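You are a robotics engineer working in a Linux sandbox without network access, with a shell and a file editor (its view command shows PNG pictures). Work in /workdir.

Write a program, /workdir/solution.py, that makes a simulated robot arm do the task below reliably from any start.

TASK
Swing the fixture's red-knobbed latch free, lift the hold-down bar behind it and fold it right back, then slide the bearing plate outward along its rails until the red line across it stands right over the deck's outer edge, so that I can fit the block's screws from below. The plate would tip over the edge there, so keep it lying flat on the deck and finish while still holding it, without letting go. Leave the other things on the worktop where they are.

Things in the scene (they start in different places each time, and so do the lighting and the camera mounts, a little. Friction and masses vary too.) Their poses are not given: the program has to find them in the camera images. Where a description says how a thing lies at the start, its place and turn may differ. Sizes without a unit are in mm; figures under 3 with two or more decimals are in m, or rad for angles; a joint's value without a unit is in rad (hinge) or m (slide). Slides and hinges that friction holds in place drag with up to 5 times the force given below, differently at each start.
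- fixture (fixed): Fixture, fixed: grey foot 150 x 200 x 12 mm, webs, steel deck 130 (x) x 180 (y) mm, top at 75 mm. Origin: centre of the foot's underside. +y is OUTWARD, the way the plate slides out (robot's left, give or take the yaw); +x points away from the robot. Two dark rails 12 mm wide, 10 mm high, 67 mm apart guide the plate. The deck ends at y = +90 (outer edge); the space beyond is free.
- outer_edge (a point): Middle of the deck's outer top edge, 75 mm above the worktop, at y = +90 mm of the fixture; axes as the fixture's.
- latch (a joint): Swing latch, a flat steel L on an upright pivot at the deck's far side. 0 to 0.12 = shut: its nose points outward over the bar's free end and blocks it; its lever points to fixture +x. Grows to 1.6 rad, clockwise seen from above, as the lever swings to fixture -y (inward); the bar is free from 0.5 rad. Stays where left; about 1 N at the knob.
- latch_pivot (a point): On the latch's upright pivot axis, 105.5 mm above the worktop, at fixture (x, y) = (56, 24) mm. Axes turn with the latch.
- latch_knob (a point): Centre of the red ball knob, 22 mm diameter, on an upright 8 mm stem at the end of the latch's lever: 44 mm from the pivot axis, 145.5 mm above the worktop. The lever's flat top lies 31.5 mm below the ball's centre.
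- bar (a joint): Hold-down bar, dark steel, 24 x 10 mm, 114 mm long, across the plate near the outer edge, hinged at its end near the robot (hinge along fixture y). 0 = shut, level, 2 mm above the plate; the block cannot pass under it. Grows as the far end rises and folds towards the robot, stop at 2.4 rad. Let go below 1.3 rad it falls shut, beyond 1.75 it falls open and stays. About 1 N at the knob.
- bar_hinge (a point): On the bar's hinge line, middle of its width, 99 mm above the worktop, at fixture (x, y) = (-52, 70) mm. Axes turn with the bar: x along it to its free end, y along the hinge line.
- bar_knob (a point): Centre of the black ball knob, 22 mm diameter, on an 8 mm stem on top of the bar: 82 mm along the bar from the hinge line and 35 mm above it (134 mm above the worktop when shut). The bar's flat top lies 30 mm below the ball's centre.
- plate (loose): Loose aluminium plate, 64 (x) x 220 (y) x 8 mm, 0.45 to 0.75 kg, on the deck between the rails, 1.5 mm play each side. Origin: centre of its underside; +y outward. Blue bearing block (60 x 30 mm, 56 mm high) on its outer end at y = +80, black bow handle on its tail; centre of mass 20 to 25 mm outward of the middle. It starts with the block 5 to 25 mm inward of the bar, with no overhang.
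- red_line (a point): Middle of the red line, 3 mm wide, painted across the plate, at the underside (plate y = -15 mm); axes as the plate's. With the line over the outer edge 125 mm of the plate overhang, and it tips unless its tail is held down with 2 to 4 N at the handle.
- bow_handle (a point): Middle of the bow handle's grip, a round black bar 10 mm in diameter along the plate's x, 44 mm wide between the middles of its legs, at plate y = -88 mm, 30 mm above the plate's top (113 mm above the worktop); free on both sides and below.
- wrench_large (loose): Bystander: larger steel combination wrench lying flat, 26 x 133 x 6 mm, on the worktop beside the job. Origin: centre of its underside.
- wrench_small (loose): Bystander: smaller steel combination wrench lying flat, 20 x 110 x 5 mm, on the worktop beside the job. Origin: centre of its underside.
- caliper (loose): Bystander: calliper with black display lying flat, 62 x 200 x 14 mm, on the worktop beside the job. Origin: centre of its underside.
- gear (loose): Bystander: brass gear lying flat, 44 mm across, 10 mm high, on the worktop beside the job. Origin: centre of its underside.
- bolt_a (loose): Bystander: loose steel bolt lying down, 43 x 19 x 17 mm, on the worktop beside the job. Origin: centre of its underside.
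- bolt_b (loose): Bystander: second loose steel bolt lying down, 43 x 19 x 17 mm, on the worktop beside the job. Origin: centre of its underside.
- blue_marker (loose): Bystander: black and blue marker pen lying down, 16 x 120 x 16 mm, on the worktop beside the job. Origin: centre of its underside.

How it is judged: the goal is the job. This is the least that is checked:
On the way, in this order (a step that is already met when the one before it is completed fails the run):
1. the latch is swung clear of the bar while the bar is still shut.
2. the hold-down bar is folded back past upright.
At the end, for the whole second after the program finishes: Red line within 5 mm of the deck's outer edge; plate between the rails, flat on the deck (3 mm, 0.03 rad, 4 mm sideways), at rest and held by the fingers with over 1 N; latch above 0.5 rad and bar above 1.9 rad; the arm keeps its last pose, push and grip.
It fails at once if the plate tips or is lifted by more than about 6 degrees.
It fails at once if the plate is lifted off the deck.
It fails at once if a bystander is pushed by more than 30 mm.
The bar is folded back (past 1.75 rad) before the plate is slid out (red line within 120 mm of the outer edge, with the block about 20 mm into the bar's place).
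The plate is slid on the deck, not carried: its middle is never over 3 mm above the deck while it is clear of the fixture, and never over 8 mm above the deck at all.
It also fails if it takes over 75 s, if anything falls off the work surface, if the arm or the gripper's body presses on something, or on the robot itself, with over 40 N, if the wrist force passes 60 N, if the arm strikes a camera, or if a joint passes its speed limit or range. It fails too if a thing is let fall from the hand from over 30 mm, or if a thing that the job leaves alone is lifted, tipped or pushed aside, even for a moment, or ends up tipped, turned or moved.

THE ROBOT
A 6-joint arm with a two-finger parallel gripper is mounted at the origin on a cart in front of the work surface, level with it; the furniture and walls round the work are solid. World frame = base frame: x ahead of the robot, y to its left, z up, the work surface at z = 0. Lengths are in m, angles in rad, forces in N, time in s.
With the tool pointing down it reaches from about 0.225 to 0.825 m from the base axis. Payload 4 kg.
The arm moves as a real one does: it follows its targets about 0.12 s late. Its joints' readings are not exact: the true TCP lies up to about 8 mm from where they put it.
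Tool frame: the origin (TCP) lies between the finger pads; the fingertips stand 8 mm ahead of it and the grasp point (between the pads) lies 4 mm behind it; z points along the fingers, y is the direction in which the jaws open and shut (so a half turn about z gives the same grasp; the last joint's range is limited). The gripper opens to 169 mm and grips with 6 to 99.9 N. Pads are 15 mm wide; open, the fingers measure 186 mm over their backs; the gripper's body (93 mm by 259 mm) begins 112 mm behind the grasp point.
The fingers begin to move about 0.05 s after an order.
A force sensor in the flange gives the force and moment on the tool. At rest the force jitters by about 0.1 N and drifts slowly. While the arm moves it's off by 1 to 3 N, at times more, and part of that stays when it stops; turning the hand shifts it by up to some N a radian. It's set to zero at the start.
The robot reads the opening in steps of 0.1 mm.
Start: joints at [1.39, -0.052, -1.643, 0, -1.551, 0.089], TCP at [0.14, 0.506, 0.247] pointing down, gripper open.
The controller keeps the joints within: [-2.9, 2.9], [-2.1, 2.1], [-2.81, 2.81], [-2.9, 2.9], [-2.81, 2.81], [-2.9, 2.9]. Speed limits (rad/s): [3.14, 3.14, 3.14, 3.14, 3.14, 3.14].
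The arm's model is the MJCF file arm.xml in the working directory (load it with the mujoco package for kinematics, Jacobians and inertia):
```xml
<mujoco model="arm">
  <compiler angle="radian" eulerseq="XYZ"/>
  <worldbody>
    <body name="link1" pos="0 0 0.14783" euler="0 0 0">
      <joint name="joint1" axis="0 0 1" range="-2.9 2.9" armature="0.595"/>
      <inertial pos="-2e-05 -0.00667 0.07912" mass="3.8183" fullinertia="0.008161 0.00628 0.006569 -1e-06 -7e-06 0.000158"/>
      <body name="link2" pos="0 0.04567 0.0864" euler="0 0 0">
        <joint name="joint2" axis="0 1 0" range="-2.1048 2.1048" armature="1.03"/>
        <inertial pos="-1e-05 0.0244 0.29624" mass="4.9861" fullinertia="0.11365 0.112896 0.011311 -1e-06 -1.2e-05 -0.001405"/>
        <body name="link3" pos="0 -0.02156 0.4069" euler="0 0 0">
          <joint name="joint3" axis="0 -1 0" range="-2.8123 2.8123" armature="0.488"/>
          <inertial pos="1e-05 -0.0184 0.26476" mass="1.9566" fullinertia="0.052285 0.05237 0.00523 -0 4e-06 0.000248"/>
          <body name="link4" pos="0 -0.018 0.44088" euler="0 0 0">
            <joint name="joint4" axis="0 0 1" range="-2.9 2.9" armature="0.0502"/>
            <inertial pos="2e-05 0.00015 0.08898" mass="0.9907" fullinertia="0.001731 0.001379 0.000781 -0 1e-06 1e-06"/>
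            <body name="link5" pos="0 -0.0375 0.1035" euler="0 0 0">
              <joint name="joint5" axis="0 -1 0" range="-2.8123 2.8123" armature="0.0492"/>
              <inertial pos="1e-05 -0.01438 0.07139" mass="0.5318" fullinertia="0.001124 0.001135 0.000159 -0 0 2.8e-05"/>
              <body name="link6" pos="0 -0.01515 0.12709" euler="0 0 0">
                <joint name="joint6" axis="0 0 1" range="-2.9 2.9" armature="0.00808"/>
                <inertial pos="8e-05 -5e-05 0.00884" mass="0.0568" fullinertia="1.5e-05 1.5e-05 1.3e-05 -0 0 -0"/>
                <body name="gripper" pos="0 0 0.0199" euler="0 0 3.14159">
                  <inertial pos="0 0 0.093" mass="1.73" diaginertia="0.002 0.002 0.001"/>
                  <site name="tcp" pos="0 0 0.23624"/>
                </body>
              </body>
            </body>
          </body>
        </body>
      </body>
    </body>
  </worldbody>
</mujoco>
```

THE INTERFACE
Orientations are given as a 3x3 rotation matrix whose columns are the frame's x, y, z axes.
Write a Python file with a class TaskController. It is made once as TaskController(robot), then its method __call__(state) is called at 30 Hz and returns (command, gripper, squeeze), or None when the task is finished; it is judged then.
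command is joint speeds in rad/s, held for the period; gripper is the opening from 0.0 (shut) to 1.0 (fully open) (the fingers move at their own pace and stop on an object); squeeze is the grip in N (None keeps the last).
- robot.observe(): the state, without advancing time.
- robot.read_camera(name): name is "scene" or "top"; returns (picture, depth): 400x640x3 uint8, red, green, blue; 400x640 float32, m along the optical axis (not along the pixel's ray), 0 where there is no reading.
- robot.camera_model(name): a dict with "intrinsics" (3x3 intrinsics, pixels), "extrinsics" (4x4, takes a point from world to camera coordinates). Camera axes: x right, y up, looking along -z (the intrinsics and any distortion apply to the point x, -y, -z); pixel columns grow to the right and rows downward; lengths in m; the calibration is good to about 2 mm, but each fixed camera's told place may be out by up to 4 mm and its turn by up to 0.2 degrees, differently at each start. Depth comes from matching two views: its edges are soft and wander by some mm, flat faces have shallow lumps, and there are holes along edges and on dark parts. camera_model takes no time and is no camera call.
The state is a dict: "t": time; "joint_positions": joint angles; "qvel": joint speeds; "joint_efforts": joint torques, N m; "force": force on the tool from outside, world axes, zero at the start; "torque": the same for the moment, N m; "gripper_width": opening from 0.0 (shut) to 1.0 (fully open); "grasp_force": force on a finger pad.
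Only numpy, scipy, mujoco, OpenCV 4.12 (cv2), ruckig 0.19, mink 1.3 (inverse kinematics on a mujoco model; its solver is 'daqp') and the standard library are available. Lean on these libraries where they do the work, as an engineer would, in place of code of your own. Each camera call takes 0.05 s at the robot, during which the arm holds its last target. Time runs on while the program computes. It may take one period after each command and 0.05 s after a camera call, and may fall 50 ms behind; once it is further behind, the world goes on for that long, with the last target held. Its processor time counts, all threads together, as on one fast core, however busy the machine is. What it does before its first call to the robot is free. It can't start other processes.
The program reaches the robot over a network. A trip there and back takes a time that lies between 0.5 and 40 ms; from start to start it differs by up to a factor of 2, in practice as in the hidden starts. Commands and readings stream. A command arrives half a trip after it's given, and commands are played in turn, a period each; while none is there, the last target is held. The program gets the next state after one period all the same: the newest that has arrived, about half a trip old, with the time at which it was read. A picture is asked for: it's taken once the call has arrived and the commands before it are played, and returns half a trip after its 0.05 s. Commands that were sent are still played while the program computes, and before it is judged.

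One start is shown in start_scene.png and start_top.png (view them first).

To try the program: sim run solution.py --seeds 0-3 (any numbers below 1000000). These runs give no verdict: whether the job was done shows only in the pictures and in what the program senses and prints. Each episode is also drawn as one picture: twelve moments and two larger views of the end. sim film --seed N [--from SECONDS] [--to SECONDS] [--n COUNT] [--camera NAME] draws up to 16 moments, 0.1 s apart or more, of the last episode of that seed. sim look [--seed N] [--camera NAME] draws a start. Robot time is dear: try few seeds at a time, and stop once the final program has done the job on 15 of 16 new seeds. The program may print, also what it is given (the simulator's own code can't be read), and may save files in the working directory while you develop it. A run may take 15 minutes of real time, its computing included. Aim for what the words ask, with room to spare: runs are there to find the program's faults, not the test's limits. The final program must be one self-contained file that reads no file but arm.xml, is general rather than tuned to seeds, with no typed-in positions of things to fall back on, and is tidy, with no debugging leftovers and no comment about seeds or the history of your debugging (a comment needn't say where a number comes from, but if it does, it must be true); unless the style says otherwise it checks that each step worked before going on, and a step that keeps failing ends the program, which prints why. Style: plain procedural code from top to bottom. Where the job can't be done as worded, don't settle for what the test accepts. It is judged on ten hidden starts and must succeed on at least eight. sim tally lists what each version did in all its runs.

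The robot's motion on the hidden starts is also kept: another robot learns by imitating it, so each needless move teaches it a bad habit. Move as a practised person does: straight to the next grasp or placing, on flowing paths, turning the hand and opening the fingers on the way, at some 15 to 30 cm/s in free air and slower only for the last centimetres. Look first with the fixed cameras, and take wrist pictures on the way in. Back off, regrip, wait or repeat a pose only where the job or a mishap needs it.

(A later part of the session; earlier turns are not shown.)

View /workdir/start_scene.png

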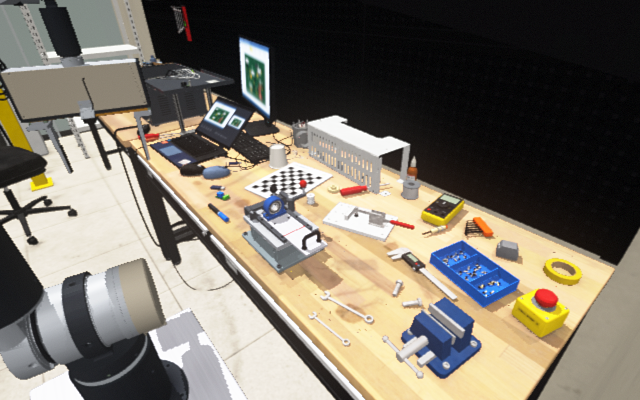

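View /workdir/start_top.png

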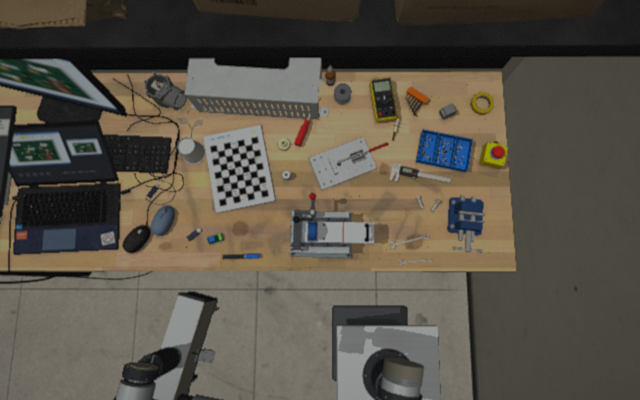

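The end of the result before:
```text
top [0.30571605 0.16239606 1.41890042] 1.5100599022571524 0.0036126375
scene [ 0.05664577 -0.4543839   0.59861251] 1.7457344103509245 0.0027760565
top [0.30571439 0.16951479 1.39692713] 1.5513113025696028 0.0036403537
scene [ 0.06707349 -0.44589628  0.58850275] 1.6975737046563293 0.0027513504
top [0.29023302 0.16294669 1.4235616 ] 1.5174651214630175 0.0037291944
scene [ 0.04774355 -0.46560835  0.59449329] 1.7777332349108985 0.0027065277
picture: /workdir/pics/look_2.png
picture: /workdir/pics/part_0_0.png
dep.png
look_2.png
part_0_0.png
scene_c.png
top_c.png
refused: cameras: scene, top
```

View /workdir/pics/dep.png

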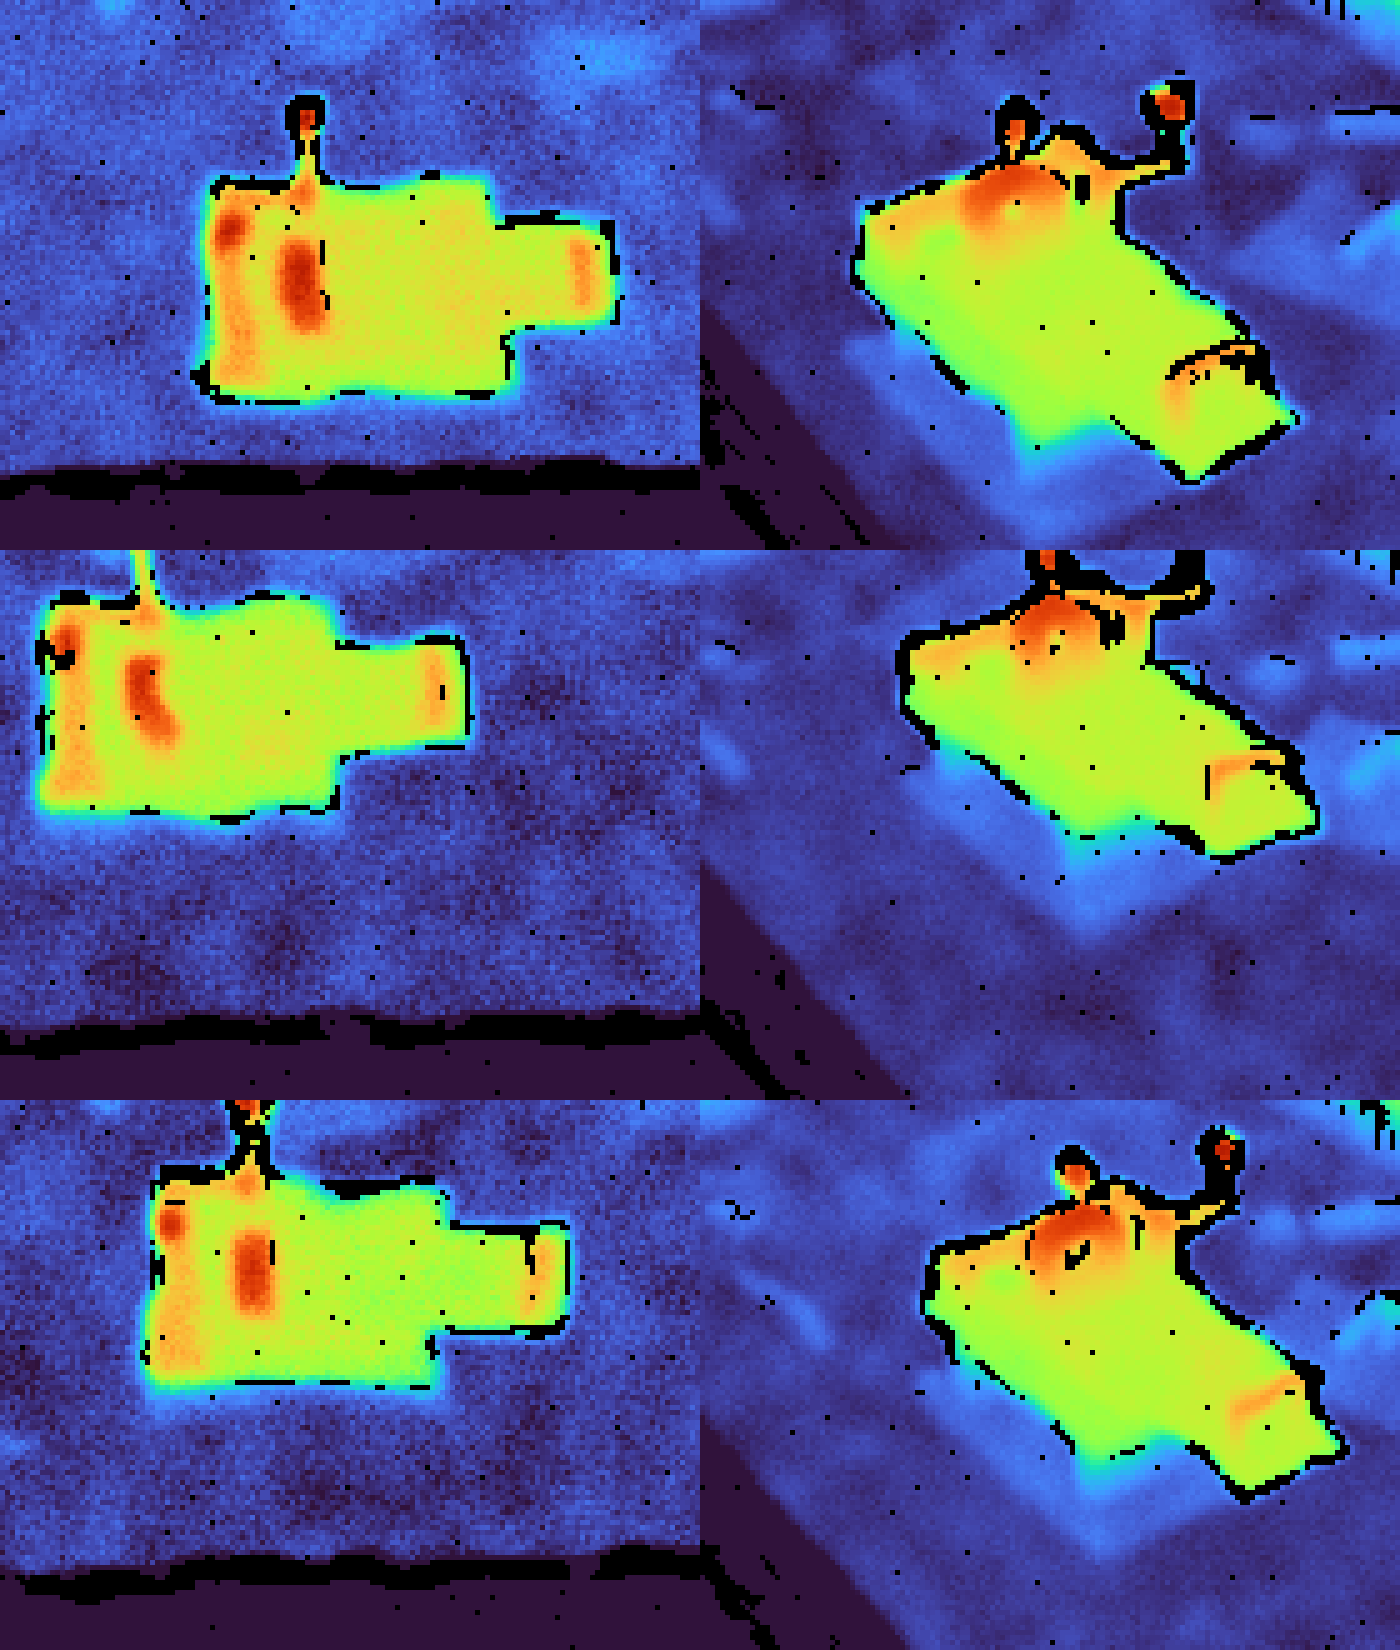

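```bash
cd /workdir; cat > dev/p.py <<'E'
import pickle,glob,numpy as np,cv2
from scipy.spatial.transform import Rotation
def rot_z(a): return Rotation.from_rotvec([0,0,a]).as_matrix()
def project(cam,P):
    c=P@cam['extrinsics'][:3,:3].T+cam['extrinsics'][:3,3]
    u=(c*[1,-1,-1])@cam['intrinsics'].T
    return u[...,:2]/u[...,2:]
def cloud(m,dep):
    K=m['intrinsics'];v,u=np.indices(dep.shape)
    c=np.stack([(u-K[0,2])/K[0,0]*dep,-(v-K[1,2])/K[1,1]*dep,-dep],-1)
    T=np.linalg.inv(m['extrinsics']); return c@T[:3,:3].T+T[:3,3]
def rect(im,cam,o,yaw,z,xs,ys):
    X,Y=np.meshgrid(xs,ys,indexing='ij')
    P=np.stack([X,Y,np.full_like(X,z)],-1)@rot_z(yaw).T+o
    uv=project(cam,P).astype(np.float32)
    return cv2.remap(im.astype(np.float32),uv[...,0],uv[...,1],cv2.INTER_CUBIC)
if __name__=='__main__':
  rows=[]
  for f in sorted(glob.glob('data/c*.pkl')):
    d=pickle.load(open(f,'rb')); im,dep=d['top'][0]; cam=d['top_m']
    P=cloud(cam,dep); z=P[...,2]
    r,g,b=np.moveaxis(im.astype(float),-1,0)
    n,lab,st,_=cv2.connectedComponentsWithStats(((dep>0)&(z>.055)&(z<.17)).astype(np.uint8))
    blue=(b>1.6*r)&(b>1.2*g)&(b>40)&(z>.1)&(dep>0)
    print([(i,st[i,4],(blue&(lab==i)).sum()) for i in range(1,n) if st[i,4]>300])
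    i=max(range(1,n),key=lambda i:(blue&(lab==i)).sum())
    p=P[lab==i][:,:2]; c=p.mean(0); blk=P[blue&(lab==i)][:,:2].mean(0)
    ax=np.linalg.svd(p-c,full_matrices=False)[2][0]; ax*=np.sign(ax@(blk-c))
    yaw=np.arctan2(-ax[0],ax[1]); print(blk,yaw)
    v=rect(im,cam,np.r_[blk,0],yaw,.083,np.arange(-.09,.13,.0005),np.arange(-.22,.1,.0005))
    rows.append(np.clip(v*1.2,0,255).astype(np.uint8)[::-1,::-1,::-1])
  cv2.imwrite(f'pics/r.png',np.vstack([np.hstack(rows[i:i+2]) for i in(0,2,4)]))
E
python dev/p.py
```

View /workdir/pics/r.png

View /workdir/pics/part_0_0.png

```text
[(3, np.int32(6650), np.int64(0)), (4, np.int32(6948), np.int64(0)), (10, np.int32(1005), np.int64(169)), (16, np.int32(4558), np.int64(85)), (18, np.int32(335), np.int64(0)), (19, np.int32(335), np.int64(0)), (24, np.int32(2887), np.int64(133)), (25, np.int32(319), np.int64(0)), (26, np.int32(319), np.int64(0))]
[0.86287345 1.02725333] -0.24942170972602665
[(1, np.int32(7045), np.int64(0)), (2, np.int32(6420), np.int64(0)), (22, np.int32(809), np.int64(0)), (23, np.int32(896), np.int64(173)), (28, np.int32(4240), np.int64(123)), (32, np.int32(332), np.int64(0)), (37, np.int32(2896), np.int64(144)), (43, np.int32(310), np.int64(0))]
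[0.85522161 1.01034987] -0.23992385660232932
[(3, np.int32(6677), np.int64(0)), (9, np.int32(7851), np.int64(0)), (16, np.int32(1037), np.int64(169)), (18, np.int32(4670), np.int64(91)), (32, np.int32(2670), np.int64(129)), (33, np.int32(302), np.int64(0))]
[0.87003482 1.03111195] -0.23709495384587506
[(1, np.int32(7106), np.int64(0)), (15, np.int32(6942), np.int64(0)), (18, np.int32(1001), np.int64(182)), (25, np.int32(4475), np.int64(96)), (26, np.int32(301), np.int64(0)), (39, np.int32(2753), np.int64(115)), (40, np.int32(319), np.int64(0))]
[0.87439214 1.0422552 ] -0.23636936847385462
[(3, np.int32(6734), np.int64(0)), (4, np.int32(6474), np.int64(0)), (12, np.int32(750), np.int64(0)), (13, np.int32(1065), np.int64(151)), (14, np.int32(4263), np.int64(108)), (18, np.int32(2840), np.int64(149))]
[0.85825708 1.00674435] -0.2416430251351754
[(1, np.int32(552), np.int64(0)), (3, np.int32(6581), np.int64(0)), (4, np.int32(6443), np.int64(0)), (15, np.int32(705), np.int64(0)), (16, np.int32(1147), np.int64(181)), (18, np.int32(4219), np.int64(133)), (29, np.int32(2617), np.int64(156))]
[0.86817615 1.03540659] -0.23535733323375302
```

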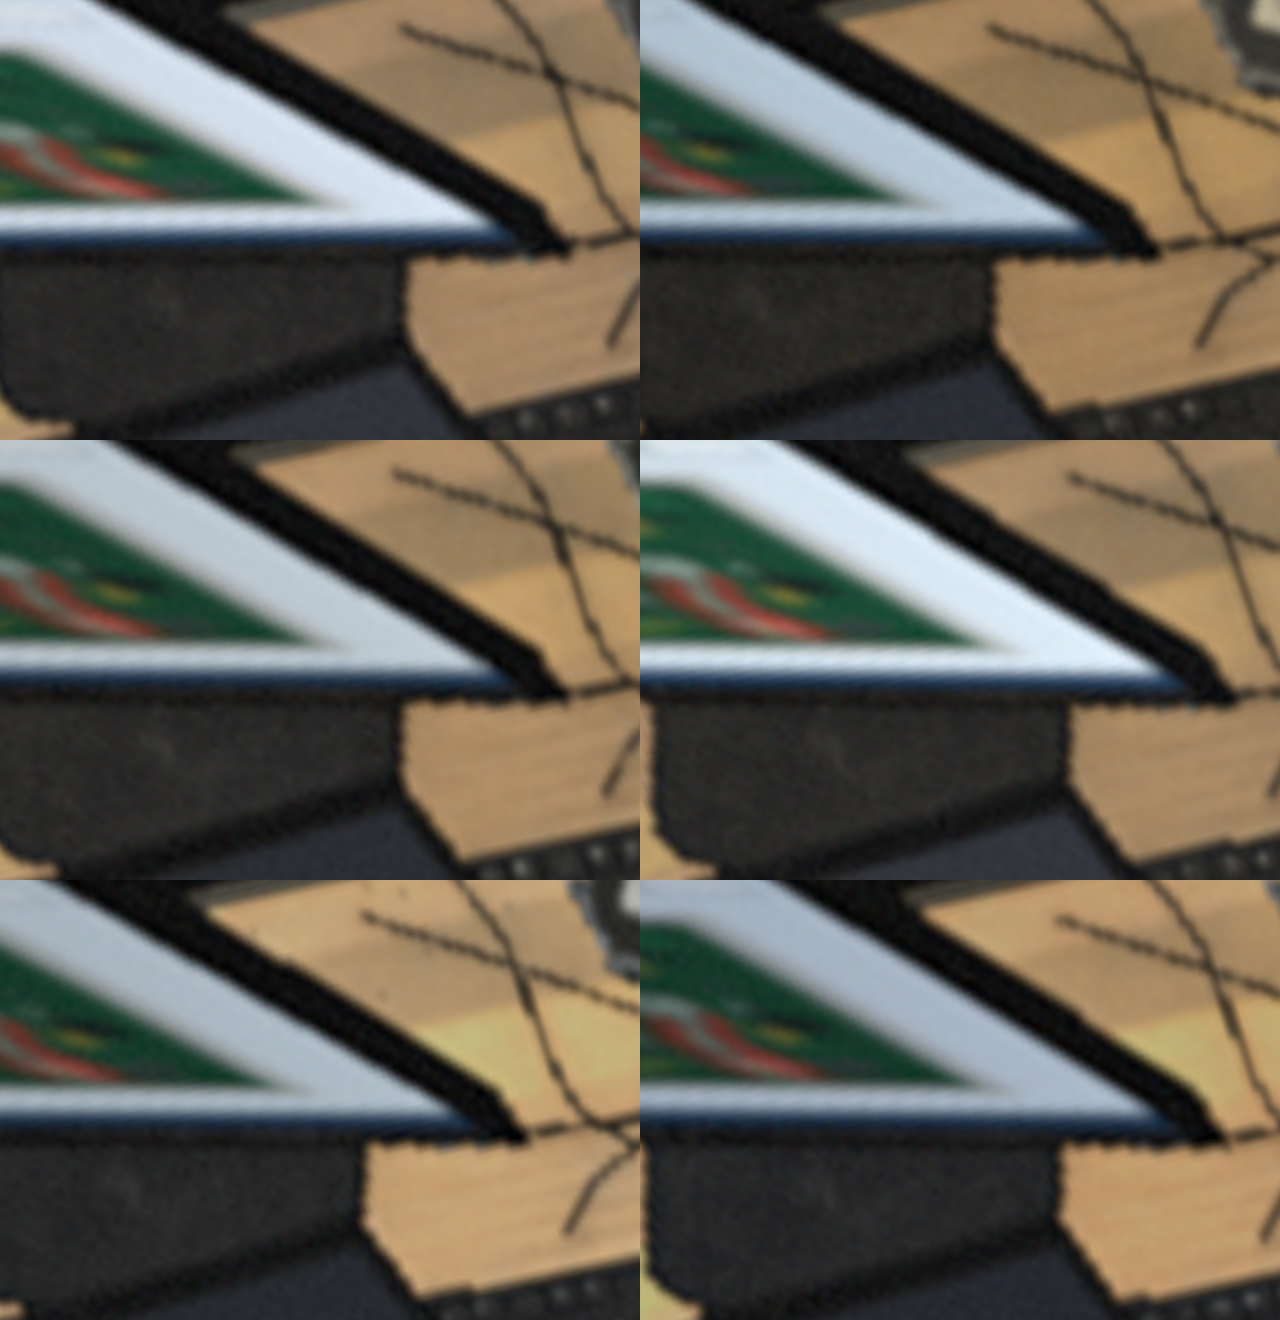

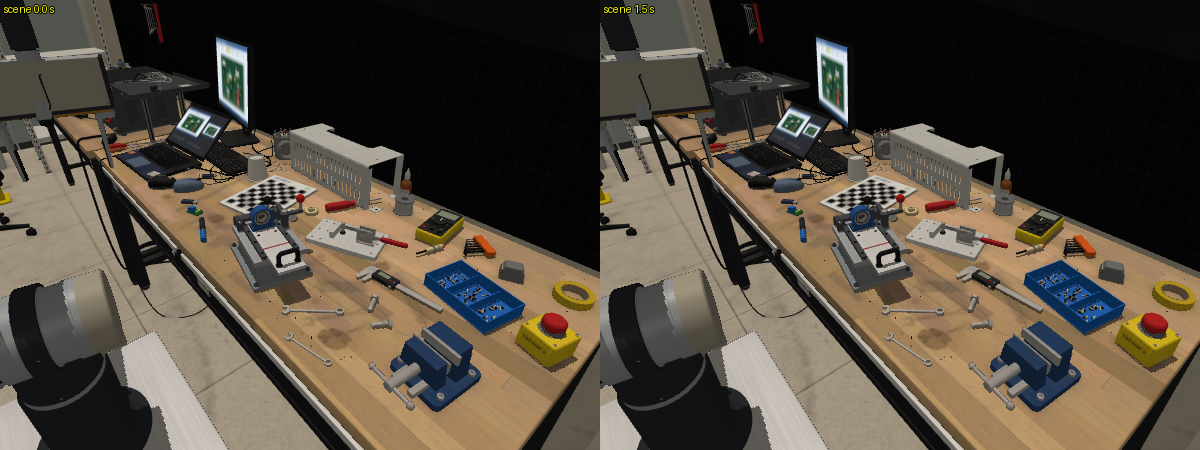

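```bash
cd /workdir; cat > dev/p2.py <<'E'
import sys; sys.path.insert(0,'dev')
from p import *
from scipy import ndimage as ni
def coarse(im,dep,cam):
    P=cloud(cam,dep); z=P[...,2]
    r,g,b=np.moveaxis(im.astype(float),-1,0)
    raised=(dep>0)&(z>.055)&(z<.17)&(np.hypot(P[...,0],P[...,1])<.825)
    lab,n=ni.label(raised)
    blue=(b>1.6*r)&(b>1.2*g)&(b>30)&(z>.1)
    deck=abs(z-.08)<.015
    sc=[((blue&(lab==i)).sum(),(deck&(lab==i)).sum()) for i in range(1,n+1)]
    print([(int(a),int(b)) for a,b in sc if b>30 or a>5])
    i=1+np.argmax([min(a*12,b) for a,b in sc])
    p=P[lab==i][:,:2]; c=p.mean(0); blk=P[blue&(lab==i)][:,:2].mean(0)
    ax=np.linalg.svd(p-c,full_matrices=False)[2][0]; ax*=np.sign(ax@(blk-c))
    return np.r_[blk,0],np.arctan2(-ax[0],ax[1])
rows=[]
for f in sorted(glob.glob('data/c*.pkl')):
    d=pickle.load(open(f,'rb')); im,dep=d['top'][0]; cam=d['top_m']
    im=(im.astype(np.float32)+d['top'][1][0])/2
    o,yaw=coarse(im,dep,cam); print(o,yaw)
    for it in range(3):
        xs=np.arange(-.06,.06,.0005); ys=np.arange(-.13,-.03,.002)
        v=rect(im,cam,o,yaw,.084,xs,ys).mean(-1)
        g=ni.gaussian_filter1d(v,2,axis=0,order=1)
        res=[]
        for s in(-1,1):
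            m=abs(xs-s*.033)<(.012 if it==0 else .005)
            e=xs[m][np.argmax(-s*g[m],0)]; res.append(e)
        fit=np.polyfit(ys,(res[0]+res[1])/2,1)
        o=o+rot_z(yaw)@[fit[1],0,0]; yaw-=fit[0]
    print('  yaw',np.degrees(yaw),'width',np.median(res[1]-res[0]))
    v=rect(im,cam,o,yaw,.083,np.arange(-.09,.13,.0005),np.arange(-.22,.1,.0005))
    v=np.clip(v*1.2,0,255).astype(np.uint8)
    for x in(-32,32,-45.5,45.5,-65,65): v[int((x+90)*2),::6]=[0,255,0]
    rows.append(v[::-1,::-1,::-1])
cv2.imwrite(f'pics/r.png',np.vstack([np.hstack(rows[i:i+2]) for i in(0,2,4)]))
E
python dev/p2.py
```

View /workdir/pics/r.png

```text
[(0, 163), (0, 1169), (132, 2023), (0, 272), (0, 204), (0, 38)]
[0.43069335 0.19714532 0.        ] 0.02789675281309818
  yaw 2.5592570023891748 width 0.06525000000000006
[(0, 89), (0, 1209), (145, 2175), (0, 264), (0, 185), (0, 42)]
[0.51238414 0.28996074 0.        ] 0.019408391371827406
  yaw 1.2172560587882681 width 0.06350000000000006
[(0, 97), (0, 1260), (129, 1978), (0, 248), (0, 169), (0, 35)]
[0.49978075 0.22590515 0.        ] -0.0003934617008270605
  yaw 0.44517695422895565 width 0.06500000000000006
[(0, 43), (0, 1212), (115, 2093), (0, 256), (0, 137)]
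[0.47616231 0.23484865 0.        ] -0.26791092224584345
  yaw -14.010626947650657 width 0.06500000000000006
[(0, 78), (0, 1180), (149, 2112), (0, 221), (0, 119), (0, 53)]
[0.51569161 0.23531122 0.        ] -0.21534696746204046
  yaw -12.173738402609825 width 0.06400000000000006
[(0, 90), (0, 1167), (155, 1946), (0, 239), (0, 163), (0, 31)]
[0.44744269 0.2612001  0.        ] 0.21216084066979732
  yaw 12.344040744687376 width 0.06400000000000006
```

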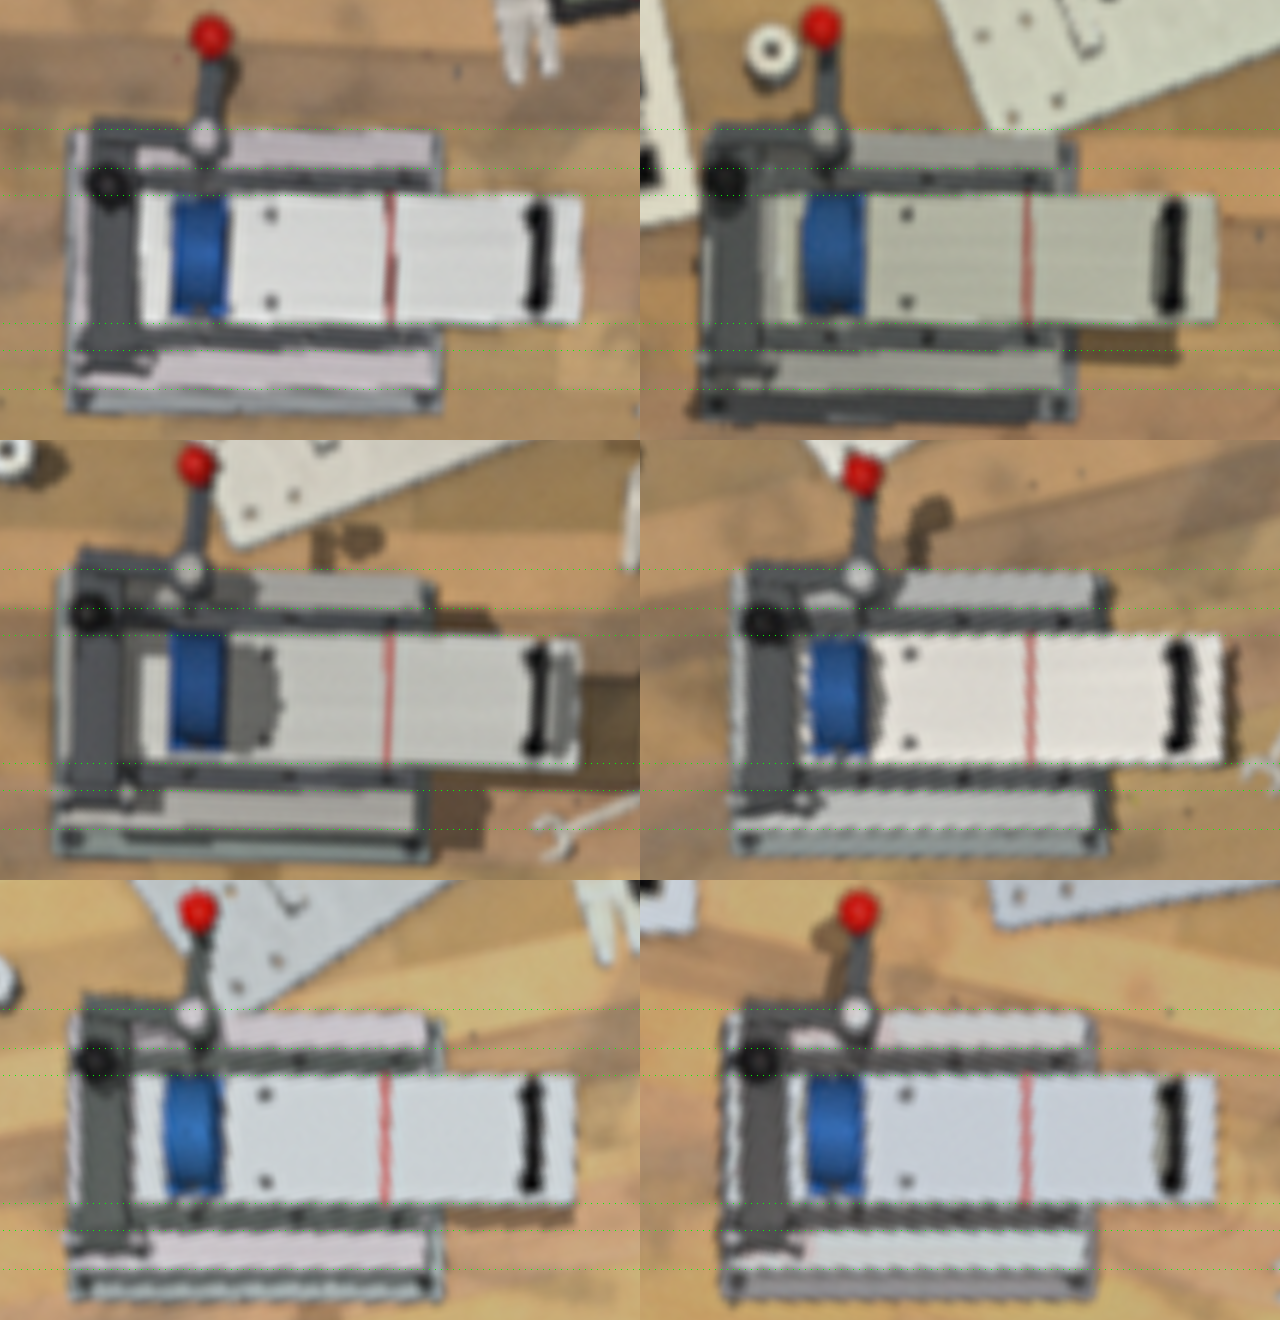

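```bash
cd /workdir; cat > dev/p3.py <<'E'
import sys; sys.path.insert(0,'dev')
from p import *
from scipy import ndimage as ni
from scipy.optimize import least_squares
exec(open('dev/p2.py').read().split('rows=[]')[0].replace("print([","(["))
def line_y(im,cam,o,yaw,span):
    xs=np.arange(-.024,.0241,.002); ys=np.arange(-span,span,.0005)
    v=rect(im,cam,o,yaw,.083,xs,ys).mean(0)
    red=ni.gaussian_filter1d((v[:,0]-v[:,1])/v.sum(-1),3)
    red-=np.median(red); k=red.argmax(); w=np.clip(red-red[k]/2,0,None)
    return w@ys/w.sum(),red[k]
def fit(im,cam,o,yaw):
    for span in(.014,.007,.004):
        xs=np.arange(-.05,.05,.00025); ys=np.arange(-.09,.065,.001)
        v=rect(im,cam,o,yaw,.083,xs,ys)[...,2]
        g=ni.gaussian_filter1d(v,4,axis=0,order=1)
        res=[]
        for s in(-1,1):
            m=abs(xs-s*.032)<span
            res.append(xs[m][np.argmax(-s*g[m],0)])
        r=least_squares(lambda p:np.r_[res[0]-p[0]+p[2]-p[1]*ys,res[1]-p[0]-p[2]-p[1]*ys]*1e3,[0,0,.032],loss='soft_l1',f_scale=1)
        o=o+rot_z(yaw)@[r.x[0],0,0]; yaw-=r.x[1]
        dy,c=line_y(im,cam,o,yaw,.02); o=o+rot_z(yaw)@[0,dy,0]
    return o,yaw,r.x[2]*2,np.median(abs(r.fun)),c
def spot(im,cam,o,yaw,p,score,span=.02):
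    g=np.arange(-span,span,.0005)
    v=ni.gaussian_filter(score(rect(im,cam,o,yaw,p[2],p[0]+g,p[1]+g)),10)
    i,j=np.unravel_index(v.argmax(),v.shape); return np.array([p[0]+g[i],p[1]+g[j]]),v.max()
np.set_printoptions(precision=1,suppress=True)
for f in sorted(glob.glob('data/c*.pkl')):
    d=pickle.load(open(f,'rb')); im,dep=d['top'][0]; cam=d['top_m']
    o,yaw=coarse(im,dep,cam); o=o+rot_z(yaw)@[0,-.095,0]
    a=fit(im,cam,o,yaw); b=fit(d['scene'][0][0],d['scene_m'],a[0],a[1])
    print(f,'top',a[0][:2]*1e3,'yaw %.2f %.2f'%(np.degrees(a[1]),np.degrees(b[1])),'diff',(b[0]-a[0])[:2]*1e3,np.array(a[2:])*[1e3,1,100],np.array(b[2:])*[1e3,1,100])
    o,yaw=a[:2]
    k,s=spot(im,cam,o,yaw,[.03,.137,.134],lambda v:-np.log(v.mean(-1)+10))
    r,s2=spot(im,cam,o,yaw,[.1,k[1]-.046,.1455],lambda v:(v[...,0]-v[...,1])/(v.sum(-1)+10))
    c,s3=spot(im,cam,o,yaw,[.056,k[1]-.046,.113],lambda v:v.mean(-1),.006)
    print('    black',k*1e3,'red',(r-[0,k[1]-.07])*1e3,'cap',(c-[0,k[1]-.07])*1e3,np.exp(-s)-10,s2)
E
python dev/p3.py
```

```text
data/c0_897.pkl top [438.2 101.8] yaw 2.75 2.51 diff [-1.9  2.7] [64.7  0.6 10. ] [64.9  0.2 11.8]
    black [ 29. 136.] red [100.   22.5] cap [61.5 29.5] 32.49396 0.50690013
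data/c1_895.pkl top [517.5 196.2] yaw 1.29 0.81 diff [ 3.4 -5.2] [64.6  0.7 10.5] [64.3  0.4  8.2]
    black [ 28.5 144. ] red [100.   22.5] cap [61.5 29.5] 25.633324 0.5369598
data/c2_896.pkl top [502.  131.3] yaw -0.43 -1.04 diff [-6.8  1.8] [65.4  0.6 10.3] [64.9  0.3  9.7]
    black [ 29.5 141.5] red [100.   23.5] cap [61.5 29.5] 27.714996 0.4693761
data/c3_894.pkl top [451.2 142.6] yaw -13.84 -14.10 diff [-1.7  2.8] [65.   0.3  8.7] [65.6  0.3  6.8]
    black [ 29.5 124. ] red [99. 26.] cap [61.5 29.5] 27.976852 0.49385327
data/c4_932.pkl top [497.2 144.2] yaw -12.23 -11.99 diff [1.6 0.8] [64.4  0.4 12.7] [65.3  0.3  7.4]
    black [ 28. 136.] red [98.5 22. ] cap [61.5 29.5] 31.287102 0.4965052
data/c5_935.pkl top [471.2 170.8] yaw 12.52 12.53 diff [1.1 0.4] [64.5  0.5 11.2] [65.1  0.3  6.8]
    black [ 30. 130.] red [99.  21.5] cap [61.5 23. ] 31.659767 0.52140146
```

```bash
cd /workdir; cat > solution.py <<'E'
"""Free the latch, fold the bar back and slide the plate out to its red line.

The fixed cameras find the fixture. The hand then corrects that estimate by feel: while it
holds a knob it gives way along its jaws, which shows where the knob really is.
The steps are generators that yield one command a period; do_job() runs them in order.
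"""
from types import SimpleNamespace

import cv2
import mink
import mujoco
import numpy as np
import ruckig
from scipy import ndimage
from scipy.interpolate import BPoly
from scipy.optimize import least_squares
from scipy.spatial.transform import Rotation, Slerp

DT = 1 / 30
X, Y, Z = np.eye(3)

# The job's dimensions in the fixture's frame (m, rad).
OUTER_EDGE_Y = 0.090
DECK_INNER_Y = -0.090
PLATE_TOP_Z = 0.083
PLATE_WIDTH = 0.064
LATCH_PIVOT = np.array([0.056, 0.024, 0.1455])      # on the axis, at the knob's height
LATCH_LEVER = 0.044
BAR_HINGE = np.array([-0.052, 0.070, 0.099])
BAR_KNOB = np.array([0.082, 0.0, 0.035])            # from the hinge
BALL = 0.022
LINE_TO_HANDLE = 0.073
LINE_TO_BLOCK = 0.095
HANDLE_Z = 0.113
HANDLE = 0.010

# The robot.
FULL_OPENING = 0.169
GRASP_POINT = np.array([0.0, 0.0, -0.004])          # in the tool frame
REACH = 0.825
JOINT_SPEED = 2.4

# The plan.
LATCH_OPEN = 1.05
BAR_OPEN = 2.35
BAR_HEADING = 0.8       # diagonal jaws keep the inner finger off the block
BAR_LEAN = 0.45         # leaning back keeps the fingers off the folded bar's end
KNOB_OPENING = 0.048
HANDLE_OPENING = 0.040
KNOB_GRIP = 12.0
HANDLE_GRIP = 40.0
HOLD_DOWN = 10.0
FORCE_LIMIT = 35.0


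class StepFailed(Exception):
    """The job cannot go on; the message says why."""


def turn(axis, angle):
    return Rotation.from_rotvec(axis * angle).as_matrix()


def to_world(frame, points):
    return frame.origin + np.asarray(points) @ turn(Z, frame.yaw).T


def to_frame(frame, points):
    return (np.asarray(points) - frame.origin) @ turn(Z, frame.yaw)


def ramp(value, start, end):
    """Rise smoothly from 0 to 1 as value goes from start to end."""
    s = np.clip((value - start) / (end - start), 0.0, 1.0)
    return s * s * (3 - 2 * s)


# ---------------------------------------------------------------- seeing

def take_picture(robot, name):
    colour, depth = robot.read_camera(name)
    model = robot.camera_model(name)
    return SimpleNamespace(colour=colour.astype(np.float32), depth=depth,
                           lens=np.asarray(model["intrinsics"]),
                           pose=np.asarray(model["extrinsics"]))


def plan_view(picture, frame, xs, ys, z):
    """The picture's colours on the level grid xs by ys of a frame, at height z."""
    grid = np.stack(np.broadcast_arrays(xs[:, None], ys[None, :], z), axis=-1)
    seen = to_world(frame, grid) @ picture.pose[:3, :3].T + picture.pose[:3, 3]
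    pixels = (seen * [1, -1, -1]) @ picture.lens.T
    pixels = (pixels[..., :2] / pixels[..., 2:]).astype(np.float32)
    return cv2.remap(picture.colour, pixels, None, cv2.INTER_CUBIC)


def redness(colour):
    return (colour[..., 0] - colour[..., 1]) / (colour.sum(axis=-1) + 10)


def darkness(colour):
    return -np.log(np.abs(colour.mean(axis=-1)) + 10)


def find_plate_roughly(picture):
    """The red line's frame, from the raised flat patch that carries a blue block."""
    rows, columns = np.indices(picture.depth.shape)
    rays = np.stack([columns, rows, np.ones_like(rows)], axis=-1) @ np.linalg.inv(picture.lens).T
    seen = rays * picture.depth[..., None] * [1, -1, -1]
    points = (seen - picture.pose[:3, 3]) @ picture.pose[:3, :3]
    x, y, z = np.moveaxis(points, -1, 0)
    red, green, blue = np.moveaxis(picture.colour, -1, 0)
    labels, count = ndimage.label(
        (picture.depth > 0) & (z > 0.055) & (z < 0.17) & (np.hypot(x, y) < REACH))
    block = (blue > 1.6 * red) & (blue > 1.2 * green) & (blue > 30) & (z > 0.10)
    deck = np.abs(z - PLATE_TOP_Z) < 0.018
    score = np.minimum(12 * np.bincount(labels[block], minlength=count + 1),
                       np.bincount(labels[deck], minlength=count + 1))
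    score[0] = 0
    if score.max() < 400:
        raise StepFailed("no deck with a blue block on it is in sight")
    patch = labels == score.argmax()
    outline = points[patch][:, :2]
    block_centre = points[patch & block][:, :2].mean(axis=0)
    outward = np.linalg.eigh(np.cov(outline.T))[1][:, -1]
    outward *= np.sign(outward @ (block_centre - outline.mean(axis=0)))
    return SimpleNamespace(origin=np.append(block_centre - LINE_TO_BLOCK * outward, 0.0),
                           yaw=np.arctan2(-outward[0], outward[1]))


def find_red_line(picture, frame, xs):
    """The red line's y in a frame that lies near it, seen over the strip xs."""
    ys = np.arange(-0.02, 0.02, 0.0005)
    colours = plan_view(picture, frame, xs, ys, PLATE_TOP_Z).mean(axis=0)
    profile = ndimage.gaussian_filter1d(redness(colours), 3)
    profile -= np.median(profile)
    if profile.max() < 0.02:
        raise StepFailed("the plate's red line is not in sight")
    return np.average(ys, weights=np.clip(profile - profile.max() / 2, 0, None))


def fit_plate(picture, guess):
    """Refine the red line's frame on the plate's two long edges and the line itself."""
    frame = SimpleNamespace(origin=guess.origin, yaw=guess.yaw)
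    xs, ys = np.arange(-0.05, 0.05, 0.00025), np.arange(-0.09, 0.065, 0.001)
    sides = np.array([[-1], [1]])
    for span in (0.014, 0.007, 0.004):
        # The blue channel sets bare aluminium off best against both rails and wood.
        view = plan_view(picture, frame, xs, ys, PLATE_TOP_Z)[..., 2]
        slope = ndimage.gaussian_filter1d(view, 4, axis=0, order=1)
        edges = []
        for side in (-1, 1):
            near = np.abs(xs - side * PLATE_WIDTH / 2) < span
            edges.append(xs[near][np.argmax(-side * slope[near], axis=0)])
        middle, skew, width = least_squares(
            lambda p: (edges - (p[0] + p[1] * ys + sides * p[2] / 2)).ravel() * 1000,
            [0.0, 0.0, PLATE_WIDTH], loss="soft_l1").x
        frame.origin, frame.yaw = to_world(frame, middle * X), frame.yaw - skew
        line_y = find_red_line(picture, frame, np.arange(-0.024, 0.025, 0.002))
        frame.origin = to_world(frame, line_y * Y)
    if abs(width - PLATE_WIDTH) > 0.005:
        raise StepFailed("the plate's edges do not match its width")
    return frame


def find_knob(picture, frame, guess, look):
    """The place near guess, in a frame, where a ball-sized spot has most of a look."""
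    grid = np.arange(-0.025, 0.025, 0.0005)
    view = plan_view(picture, frame, guess[0] + grid, guess[1] + grid, guess[2])
    score = ndimage.gaussian_filter(look(view), 10)
    i, j = np.unravel_index(score.argmax(), score.shape)
    if abs(grid[i]) > 0.008:
        raise StepFailed("a knob is not where the fixture should have it")
    return guess + [grid[i], grid[j], 0.0]


def locate_fixture(robot):
    """The fixture's frame, with the latch's angle and the red line's y in it."""
    top, scene = take_picture(robot, "top"), take_picture(robot, "scene")
    from_top = fit_plate(top, find_plate_roughly(top))
    from_scene = fit_plate(scene, from_top)

    # The shut bar's knob tells how far the plate stands from the outer edge.
    block_gap_to_knob = 0.015 + 0.015 + 0.012
    guess = (BAR_HINGE + BAR_KNOB) * [1, 0, 1] + (LINE_TO_BLOCK + block_gap_to_knob) * Y
    line_y = BAR_HINGE[1] - find_knob(top, from_top, guess, darkness)[1]
    pivot = LATCH_PIVOT - line_y * Y
    lever = find_knob(top, from_top, pivot + LATCH_LEVER * X, redness) - pivot

    # Each camera's mounting error is its own, so their mean is better than either.
    line = SimpleNamespace(origin=(from_top.origin + from_scene.origin) / 2,
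                           yaw=(from_top.yaw + from_scene.yaw) / 2)
    return SimpleNamespace(origin=to_world(line, -line_y * Y), yaw=line.yaw, line_y=line_y,
                           latch=max(0.0, np.arctan2(-lever[1], lever[0])),
                           scene_frame=SimpleNamespace(origin=to_world(from_scene, -line_y * Y),
                                                       yaw=line.yaw))


# ---------------------------------------------------------------- moving

def make_arm(model, state):
    """The arm's targets (joints, grasp point, hand, fingers) and its newest readings."""
    arm = SimpleNamespace(
        target=mink.Configuration(model, np.array(state["joint_positions"])),
        actual=mink.Configuration(model),
        task=mink.FrameTask("tcp", "site", position_cost=1.0, orientation_cost=0.5),
        limits=[mink.ConfigurationLimit(model, min_distance_from_limits=0.03),
                mink.VelocityLimit(model, {model.joint(i).name: JOINT_SPEED for i in range(6)})],
        opening=FULL_OPENING, grip=KNOB_GRIP, tare=np.zeros(3))
    read_state(arm, state)
    arm.place, arm.hand = arm.actual_place, arm.actual_hand
    return arm


def read_state(arm, state):
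    arm.actual.update(np.array(state["joint_positions"]))
    pose = arm.actual.get_transform_frame_to_world("tcp", "site")
    arm.actual_place, arm.actual_hand = pose.apply(GRASP_POINT), pose.rotation().as_matrix()
    arm.force = np.array(state["force"]) - arm.tare
    arm.width = state["gripper_width"] * FULL_OPENING
    arm.pad_force = state["grasp_force"]


def step(arm, place, hand):
    """Spend one period taking the grasp point to place and the tool's axes to hand."""
    arm.place, arm.hand = place, hand
    arm.task.set_target(mink.SE3.from_rotation_and_translation(
        mink.SO3.from_matrix(hand), place - hand @ GRASP_POINT))
    speeds = mink.solve_ik(arm.target, [arm.task], DT, "daqp", damping=1e-6, limits=arm.limits)
    arm.target.integrate_inplace(speeds, DT)
    read_state(arm, (yield speeds, arm.opening / FULL_OPENING, arm.grip))
    if np.linalg.norm(arm.force) > FORCE_LIMIT:
        raise StepFailed("the hand met a force of %.0f N" % np.linalg.norm(arm.force))


def progress(length, speed, acceleration):
    """Shares of a path's length, one a period, on a jerk-limited move from rest to rest."""
    move, trajectory = ruckig.InputParameter(1), ruckig.Trajectory(1)
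    move.current_position, move.target_position = [0.0], [length]
    move.max_velocity, move.max_acceleration = [speed], [acceleration]
    move.max_jerk = [5 * acceleration]
    ruckig.Ruckig(1).calculate(move, trajectory)
    times = np.linspace(0, trajectory.duration, int(np.ceil(trajectory.duration / DT)) + 1)
    return [trajectory.at_time(t)[0][0] / length for t in times[1:]]


def hand_axes(fixture, heading, lean=0.0):
    """Fingers down, jaws turned clockwise from fixture x by heading, wrist leant to -x."""
    down = np.column_stack([JAW_SIGN * Y, JAW_SIGN * X, -Z])
    return turn(Z, fixture.yaw) @ turn(Y, -lean) @ turn(Z, -heading) @ down


JAW_SIGN = 1


def travel(arm, via, place, hand, opening, turn_from=0.0):
    """Fly to place on one Bezier curve with the control points via, turning on the way."""
    curve = BPoly(np.array([arm.place, *via, place])[:, None, :], [0, 1])
    knots = np.linspace(0, 1, 200)
    lengths = np.append(0, np.cumsum(np.linalg.norm(np.diff(curve(knots), axis=0), axis=1)))
    hands = Slerp([0, 1], Rotation.from_matrix([arm.hand, hand]))
    arm.opening = opening
    for share in progress(lengths[-1], 0.28, 0.7):
        point = curve(np.interp(share * lengths[-1], lengths, knots))
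        yield from step(arm, point, hands(ramp(share, turn_from, 0.9)).as_matrix())


def wait(arm, seconds):
    for _ in range(round(seconds / DT)):
        yield from step(arm, arm.place, arm.hand)


def give_way(arm, direction, slack=1.5, gain=0.0006):
    """This period's small move along direction that eases the force felt along it."""
    force = arm.force @ direction
    return direction * (force - np.clip(force, -slack, slack)) * gain * DT


def grasp(arm, size, grip):
    yield from wait(arm, 0.15)
    arm.tare = arm.tare + arm.force
    arm.opening, arm.grip = 0.0, grip
    for _ in range(35):
        yield from step(arm, arm.place + give_way(arm, arm.hand[:, 1]), arm.hand)


def release(arm, opening):
    arm.opening = opening
    yield from wait(arm, 0.3)


def latch_knob(fixture, angle):
    return to_world(fixture, LATCH_PIVOT + turn(Z, -angle) @ (LATCH_LEVER * X))


def bar_knob(fixture, angle):
    return to_world(fixture, BAR_HINGE + turn(Y, -angle) @ BAR_KNOB)


def do_job(robot, model, state):
    fixture = locate_fixture(robot)
    print(fixture)
    arm = make_arm(model, state)
    TaskController.arm = arm; TaskController.fx = fixture
    arm.ph = 'toL'
    knob = latch_knob(fixture, fixture.latch)
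    yield from travel(arm, [knob + 0.12 * Z, knob + 0.08 * Z], knob, hand_axes(fixture, fixture.latch), KNOB_OPENING)
    arm.ph = 'gL'
    yield from grasp(arm, BALL, KNOB_GRIP)
    shift = arm.place - knob
    notes = [(arm.hand[:2, 1], (arm.place - knob) @ arm.hand[:, 1])]
    arm.ph = 'L'
    for s in progress(LATCH_LEVER * (LATCH_OPEN - fixture.latch), 0.06, 0.25) + [1] * 20:
        angle = fixture.latch + s * (LATCH_OPEN - fixture.latch)
        shift = shift + give_way(arm, arm.hand[:, 1])
        yield from step(arm, latch_knob(fixture, angle) + shift, hand_axes(fixture, angle))
    notes.append((arm.hand[:2, 1], shift @ arm.hand[:, 1]))
    e = np.linalg.solve([n[0] for n in notes], [n[1] for n in notes])
    print('latch shift', e * 1000)
    fixture.origin = fixture.origin + np.append(e, 0)
    arm.ph = 'rL'
    yield from release(arm, KNOB_OPENING)
    arm.ph = 'toB'
    knob = bar_knob(fixture, 0)
    yield from travel(arm, [arm.place + 0.06 * Z, knob + 0.075 * Z], knob, hand_axes(fixture, BAR_HEADING), KNOB_OPENING)
    arm.ph = 'gB'
    yield from grasp(arm, BALL, KNOB_GRIP)
    shift = arm.place - knob
    print('bar shift', shift * 1000)
    arm.ph = 'B'
    for s in progress(np.linalg.norm(BAR_KNOB) * BAR_OPEN, 0.15, 0.35) + [1] * 15:
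        angle = s * BAR_OPEN
        shift = shift + give_way(arm, arm.hand[:, 1])
        heading = BAR_HEADING + (np.pi / 2 - BAR_HEADING) * ramp(angle, 0.15, 1.1)
        yield from step(arm, bar_knob(fixture, angle) + shift, hand_axes(fixture, heading, BAR_LEAN * ramp(angle, 0.9, BAR_OPEN)))
    print('bar shift', shift * 1000)
    fixture.origin = fixture.origin + arm.hand[:, 1] * (shift @ arm.hand[:, 1])
    arm.ph = 'rB'
    yield from release(arm, KNOB_OPENING)
    arm.ph = 'toH'
    y0 = fixture.line_y - LINE_TO_HANDLE
    handle = to_world(fixture, [0, y0, HANDLE_Z])
    back = -arm.hand[:, 2]
    yield from travel(arm, [arm.place + 0.10 * back, arm.place + 0.13 * back, handle + 0.12 * Z, handle + 0.08 * Z], handle,
                      hand_axes(fixture, np.pi / 2), HANDLE_OPENING, 0.2)
    arm.ph = 'gH'
    yield from grasp(arm, HANDLE, HANDLE_GRIP)
    arm.ph = 'S'
    y0 = to_frame(fixture, arm.place)[1]
    y1 = OUTER_EDGE_Y - LINE_TO_HANDLE
    shift = np.zeros(3)
    for s in progress(y1 - y0, 0.10, 0.25) + [1] * 20:
        y = y0 + s * (y1 - y0)
        shift = shift + give_way(arm, arm.hand[:, 0], 3.0)
        if y > DECK_INNER_Y + 0.02:
            shift = shift + Z * (arm.force[2] - HOLD_DOWN) * 0.0003 * DT
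        yield from step(arm, to_world(fixture, [0, y, HANDLE_Z]) + shift, arm.hand)
    print('slide shift', shift * 1000)


class TaskController:
    def __init__(self, robot):
        self.robot = robot
        self.model = mujoco.MjModel.from_xml_path("arm.xml")
        self.job = None

    def __call__(self, state):
        try:
            if self.job is None:
                self.job = do_job(self.robot, self.model, state)
                return next(self.job)
            return self.job.send(state)
        except StepFailed as reason:
            print("Stopped:", reason)
        except StopIteration:
            pass
        return None
E
cat > dev/fake.py <<'E'
import sys,pickle,glob,time,numpy as np
sys.path.insert(0,'.')
import solution as S
np.set_printoptions(precision=2,suppress=True,linewidth=160)
class R:
    def __init__(s,d): s.d=d
    def read_camera(s,n): return s.d[n][0]
    def camera_model(s,n): return s.d[n+'_m']
for sign in (1,-1):
  S.JAW_SIGN=sign
  for f in sorted(glob.glob('data/c*.pkl'))[::5]:
    d=pickle.load(open(f,'rb')); c=S.TaskController(R(d)); st=dict(d['state']); q=st['joint_positions'].copy(); Q=[];V=[];T=[];ph=None
    while 1:
        t=time.process_time(); r=c(st); T.append(time.process_time()-t)
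        if r is None: break
        q=q+r[0]/30; st['joint_positions']=q; Q.append(q); V.append(r[0])
        if c.arm.ph!=ph: ph=c.arm.ph; print(ph,len(Q)/30,q)
    print(sign,np.abs(V).max(0),T[0],max(T[1:]),np.mean(T[1:]))
E
python dev/fake.py
```

```text
namespace(origin=array([0.43, 0.17, 0.  ]), yaw=np.float64(0.04589980156596987), line_y=np.float64(-0.06600000000000003), latch=np.float64(0.03407771158700715), scene_frame=namespace(origin=array([0.43, 0.17, 0.  ]), yaw=np.float64(0.04589980156596987)))
toL 0.03333333333333333 [ 1.39 -0.05 -1.65  0.   -1.55  0.09]
gL 2.6666666666666665 [ 0.43  0.08 -1.7   0.   -1.36 -1.15]
L 3.966666666666667 [ 0.43  0.08 -1.7   0.   -1.36 -1.15]
latch shift [ 0. -0.]
rL 5.833333333333333 [ 0.39  0.01 -1.78  0.   -1.36 -0.18]
toB 6.133333333333334 [ 0.39  0.01 -1.78 -0.   -1.36 -0.18]
gB 7.333333333333333 [ 0.57 -0.03 -1.84 -0.   -1.33 -0.25]
bar shift [0. 0. 0.]
B 8.633333333333333 [ 0.57 -0.03 -1.84  0.   -1.33 -0.25]
bar shift [0. 0. 0.]
rB 11.166666666666666 [ 1.2  -0.78 -2.48 -0.43 -1.27  1.25]
toH 11.466666666666667 [ 1.2  -0.78 -2.48 -0.43 -1.27  1.25]
gH 13.5 [ 0.17 -0.22 -2.05  0.   -1.31  0.13]
S 14.8 [ 0.17 -0.22 -2.05  0.   -1.31  0.13]
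slide shift [ 0.   0.  -5.6]
1 [1.73 1.05 0.9  0.83 0.6  2.18] 0.09684807499999981 0.0009225809999999779 0.0001597394772727315
namespace(origin=array([0.46, 0.23, 0.  ]), yaw=np.float64(0.21861170538307015), line_y=np.float64(-0.060500000000000026), latch=np.float64(0.06965457372856756), scene_frame=namespace(origin=array([0.46, 0.23, 0.  ]), yaw=np.float64(0.21861170538307015)))
toL 0.03333333333333333 [ 1.39 -0.05 -1.65  0.   -1.55  0.09]
gL 2.566666666666667 [ 0.53  0.2  -1.57  0.   -1.37 -1.19]
L 3.8666666666666667 [ 0.53  0.2  -1.57  0.   -1.37 -1.19]
latch shift [ 0. -0.]
rL 5.7 [ 0.49  0.13 -1.65  0.   -1.36 -0.25]
toB 6.0 [ 0.49  0.13 -1.65 -0.   -1.36 -0.25]
gB 7.2 [ 0.66  0.08 -1.73  0.   -1.34 -0.33]
bar shift [0. 0. 0.]
B 8.5 [ 0.66  0.08 -1.73  0.   -1.34 -0.33]
bar shift [0. 0. 0.]
rB 11.033333333333333 [ 1.15 -0.71 -2.44 -0.39 -1.16  1.04]
toH 11.333333333333334 [ 1.15 -0.71 -2.44 -0.39 -1.16  1.04]
gH 13.333333333333334 [ 0.3  -0.07 -1.92 -0.   -1.3   0.08]
S 14.633333333333333 [ 0.3  -0.07 -1.92  0.   -1.3   0.08]
slide shift [ 0.   0.  -5.6]
1 [1.45 1.1  0.99 0.76 0.59 2.14] 0.07485438700000002 0.0008565609999999779 0.0001634979770114899
namespace(origin=array([0.43, 0.17, 0.  ]), yaw=np.float64(0.04589980156596987), line_y=np.float64(-0.06600000000000003), latch=np.float64(0.03407771158700715), scene_frame=namespace(origin=array([0.43, 0.17, 0.  ]), yaw=np.float64(0.04589980156596987)))
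toL 0.03333333333333333 [ 1.39 -0.05 -1.65  0.   -1.55  0.09]
gL 2.6666666666666665 [ 0.43  0.08 -1.7   0.   -1.36  1.99]
L 3.966666666666667 [ 0.43  0.08 -1.7   0.   -1.36  1.99]
latch shift [-0.  0.]
rL 5.833333333333333 [ 0.34  0.01 -1.77  0.03 -1.36  2.87]
toB 6.133333333333334 [ 0.34  0.01 -1.77  0.03 -1.36  2.87]
gB 7.333333333333333 [ 0.56 -0.03 -1.83  0.01 -1.33  2.87]
bar shift [0. 0. 0.]
B 8.633333333333333 [ 0.56 -0.03 -1.83  0.01 -1.33  2.87]
bar shift [0. 0. 0.]
rB 11.166666666666666 [-0.02 -1.14 -2.61  0.34 -1.26  2.87]
toH 11.466666666666667 [-0.02 -1.14 -2.61  0.34 -1.26  2.87]
gH 13.5 [-0.08 -0.22 -2.05  0.13 -1.3   2.87]
S 14.8 [-0.08 -0.22 -2.05  0.13 -1.3   2.87]
slide shift [ 0.   0.  -5.6]
-1 [1.26 1.36 0.86 0.7  0.85 1.78] 0.07751889899999997 0.000915891000000002 0.0001561990606060639
namespace(origin=array([0.46, 0.23, 0.  ]), yaw=np.float64(0.21861170538307015), line_y=np.float64(-0.060500000000000026), latch=np.float64(0.06965457372856756), scene_frame=namespace(origin=array([0.46, 0.23, 0.  ]), yaw=np.float64(0.21861170538307015)))
toL 0.03333333333333333 [ 1.39 -0.05 -1.65  0.   -1.55  0.09]
gL 2.566666666666667 [ 0.53  0.2  -1.57  0.   -1.37  1.96]
L 3.8666666666666667 [ 0.53  0.2  -1.57  0.   -1.37  1.96]
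latch shift [-0.  0.]
rL 5.7 [ 0.48  0.13 -1.65  0.01 -1.36  2.87]
toB 6.0 [ 0.48  0.13 -1.65  0.01 -1.36  2.87]
gB 7.2 [ 0.66  0.08 -1.73  0.   -1.34  2.81]
bar shift [0. 0. 0.]
B 8.5 [ 0.66  0.08 -1.73  0.   -1.34  2.81]
bar shift [0. 0. 0.]
rB 11.033333333333333 [ 0.21 -0.89 -2.52  0.32 -1.07  2.87]
toH 11.333333333333334 [ 0.21 -0.89 -2.52  0.32 -1.07  2.87]
gH 13.333333333333334 [ 0.09 -0.07 -1.92  0.12 -1.28  2.87]
S 14.633333333333333 [ 0.09 -0.07 -1.92  0.12 -1.28  2.87]
slide shift [ 0.   0.  -5.6]
-1 [1.17 1.22 0.91 0.72 0.76 1.83] 0.06777154200000002 0.00099458100000005 0.00016123572030650506
```

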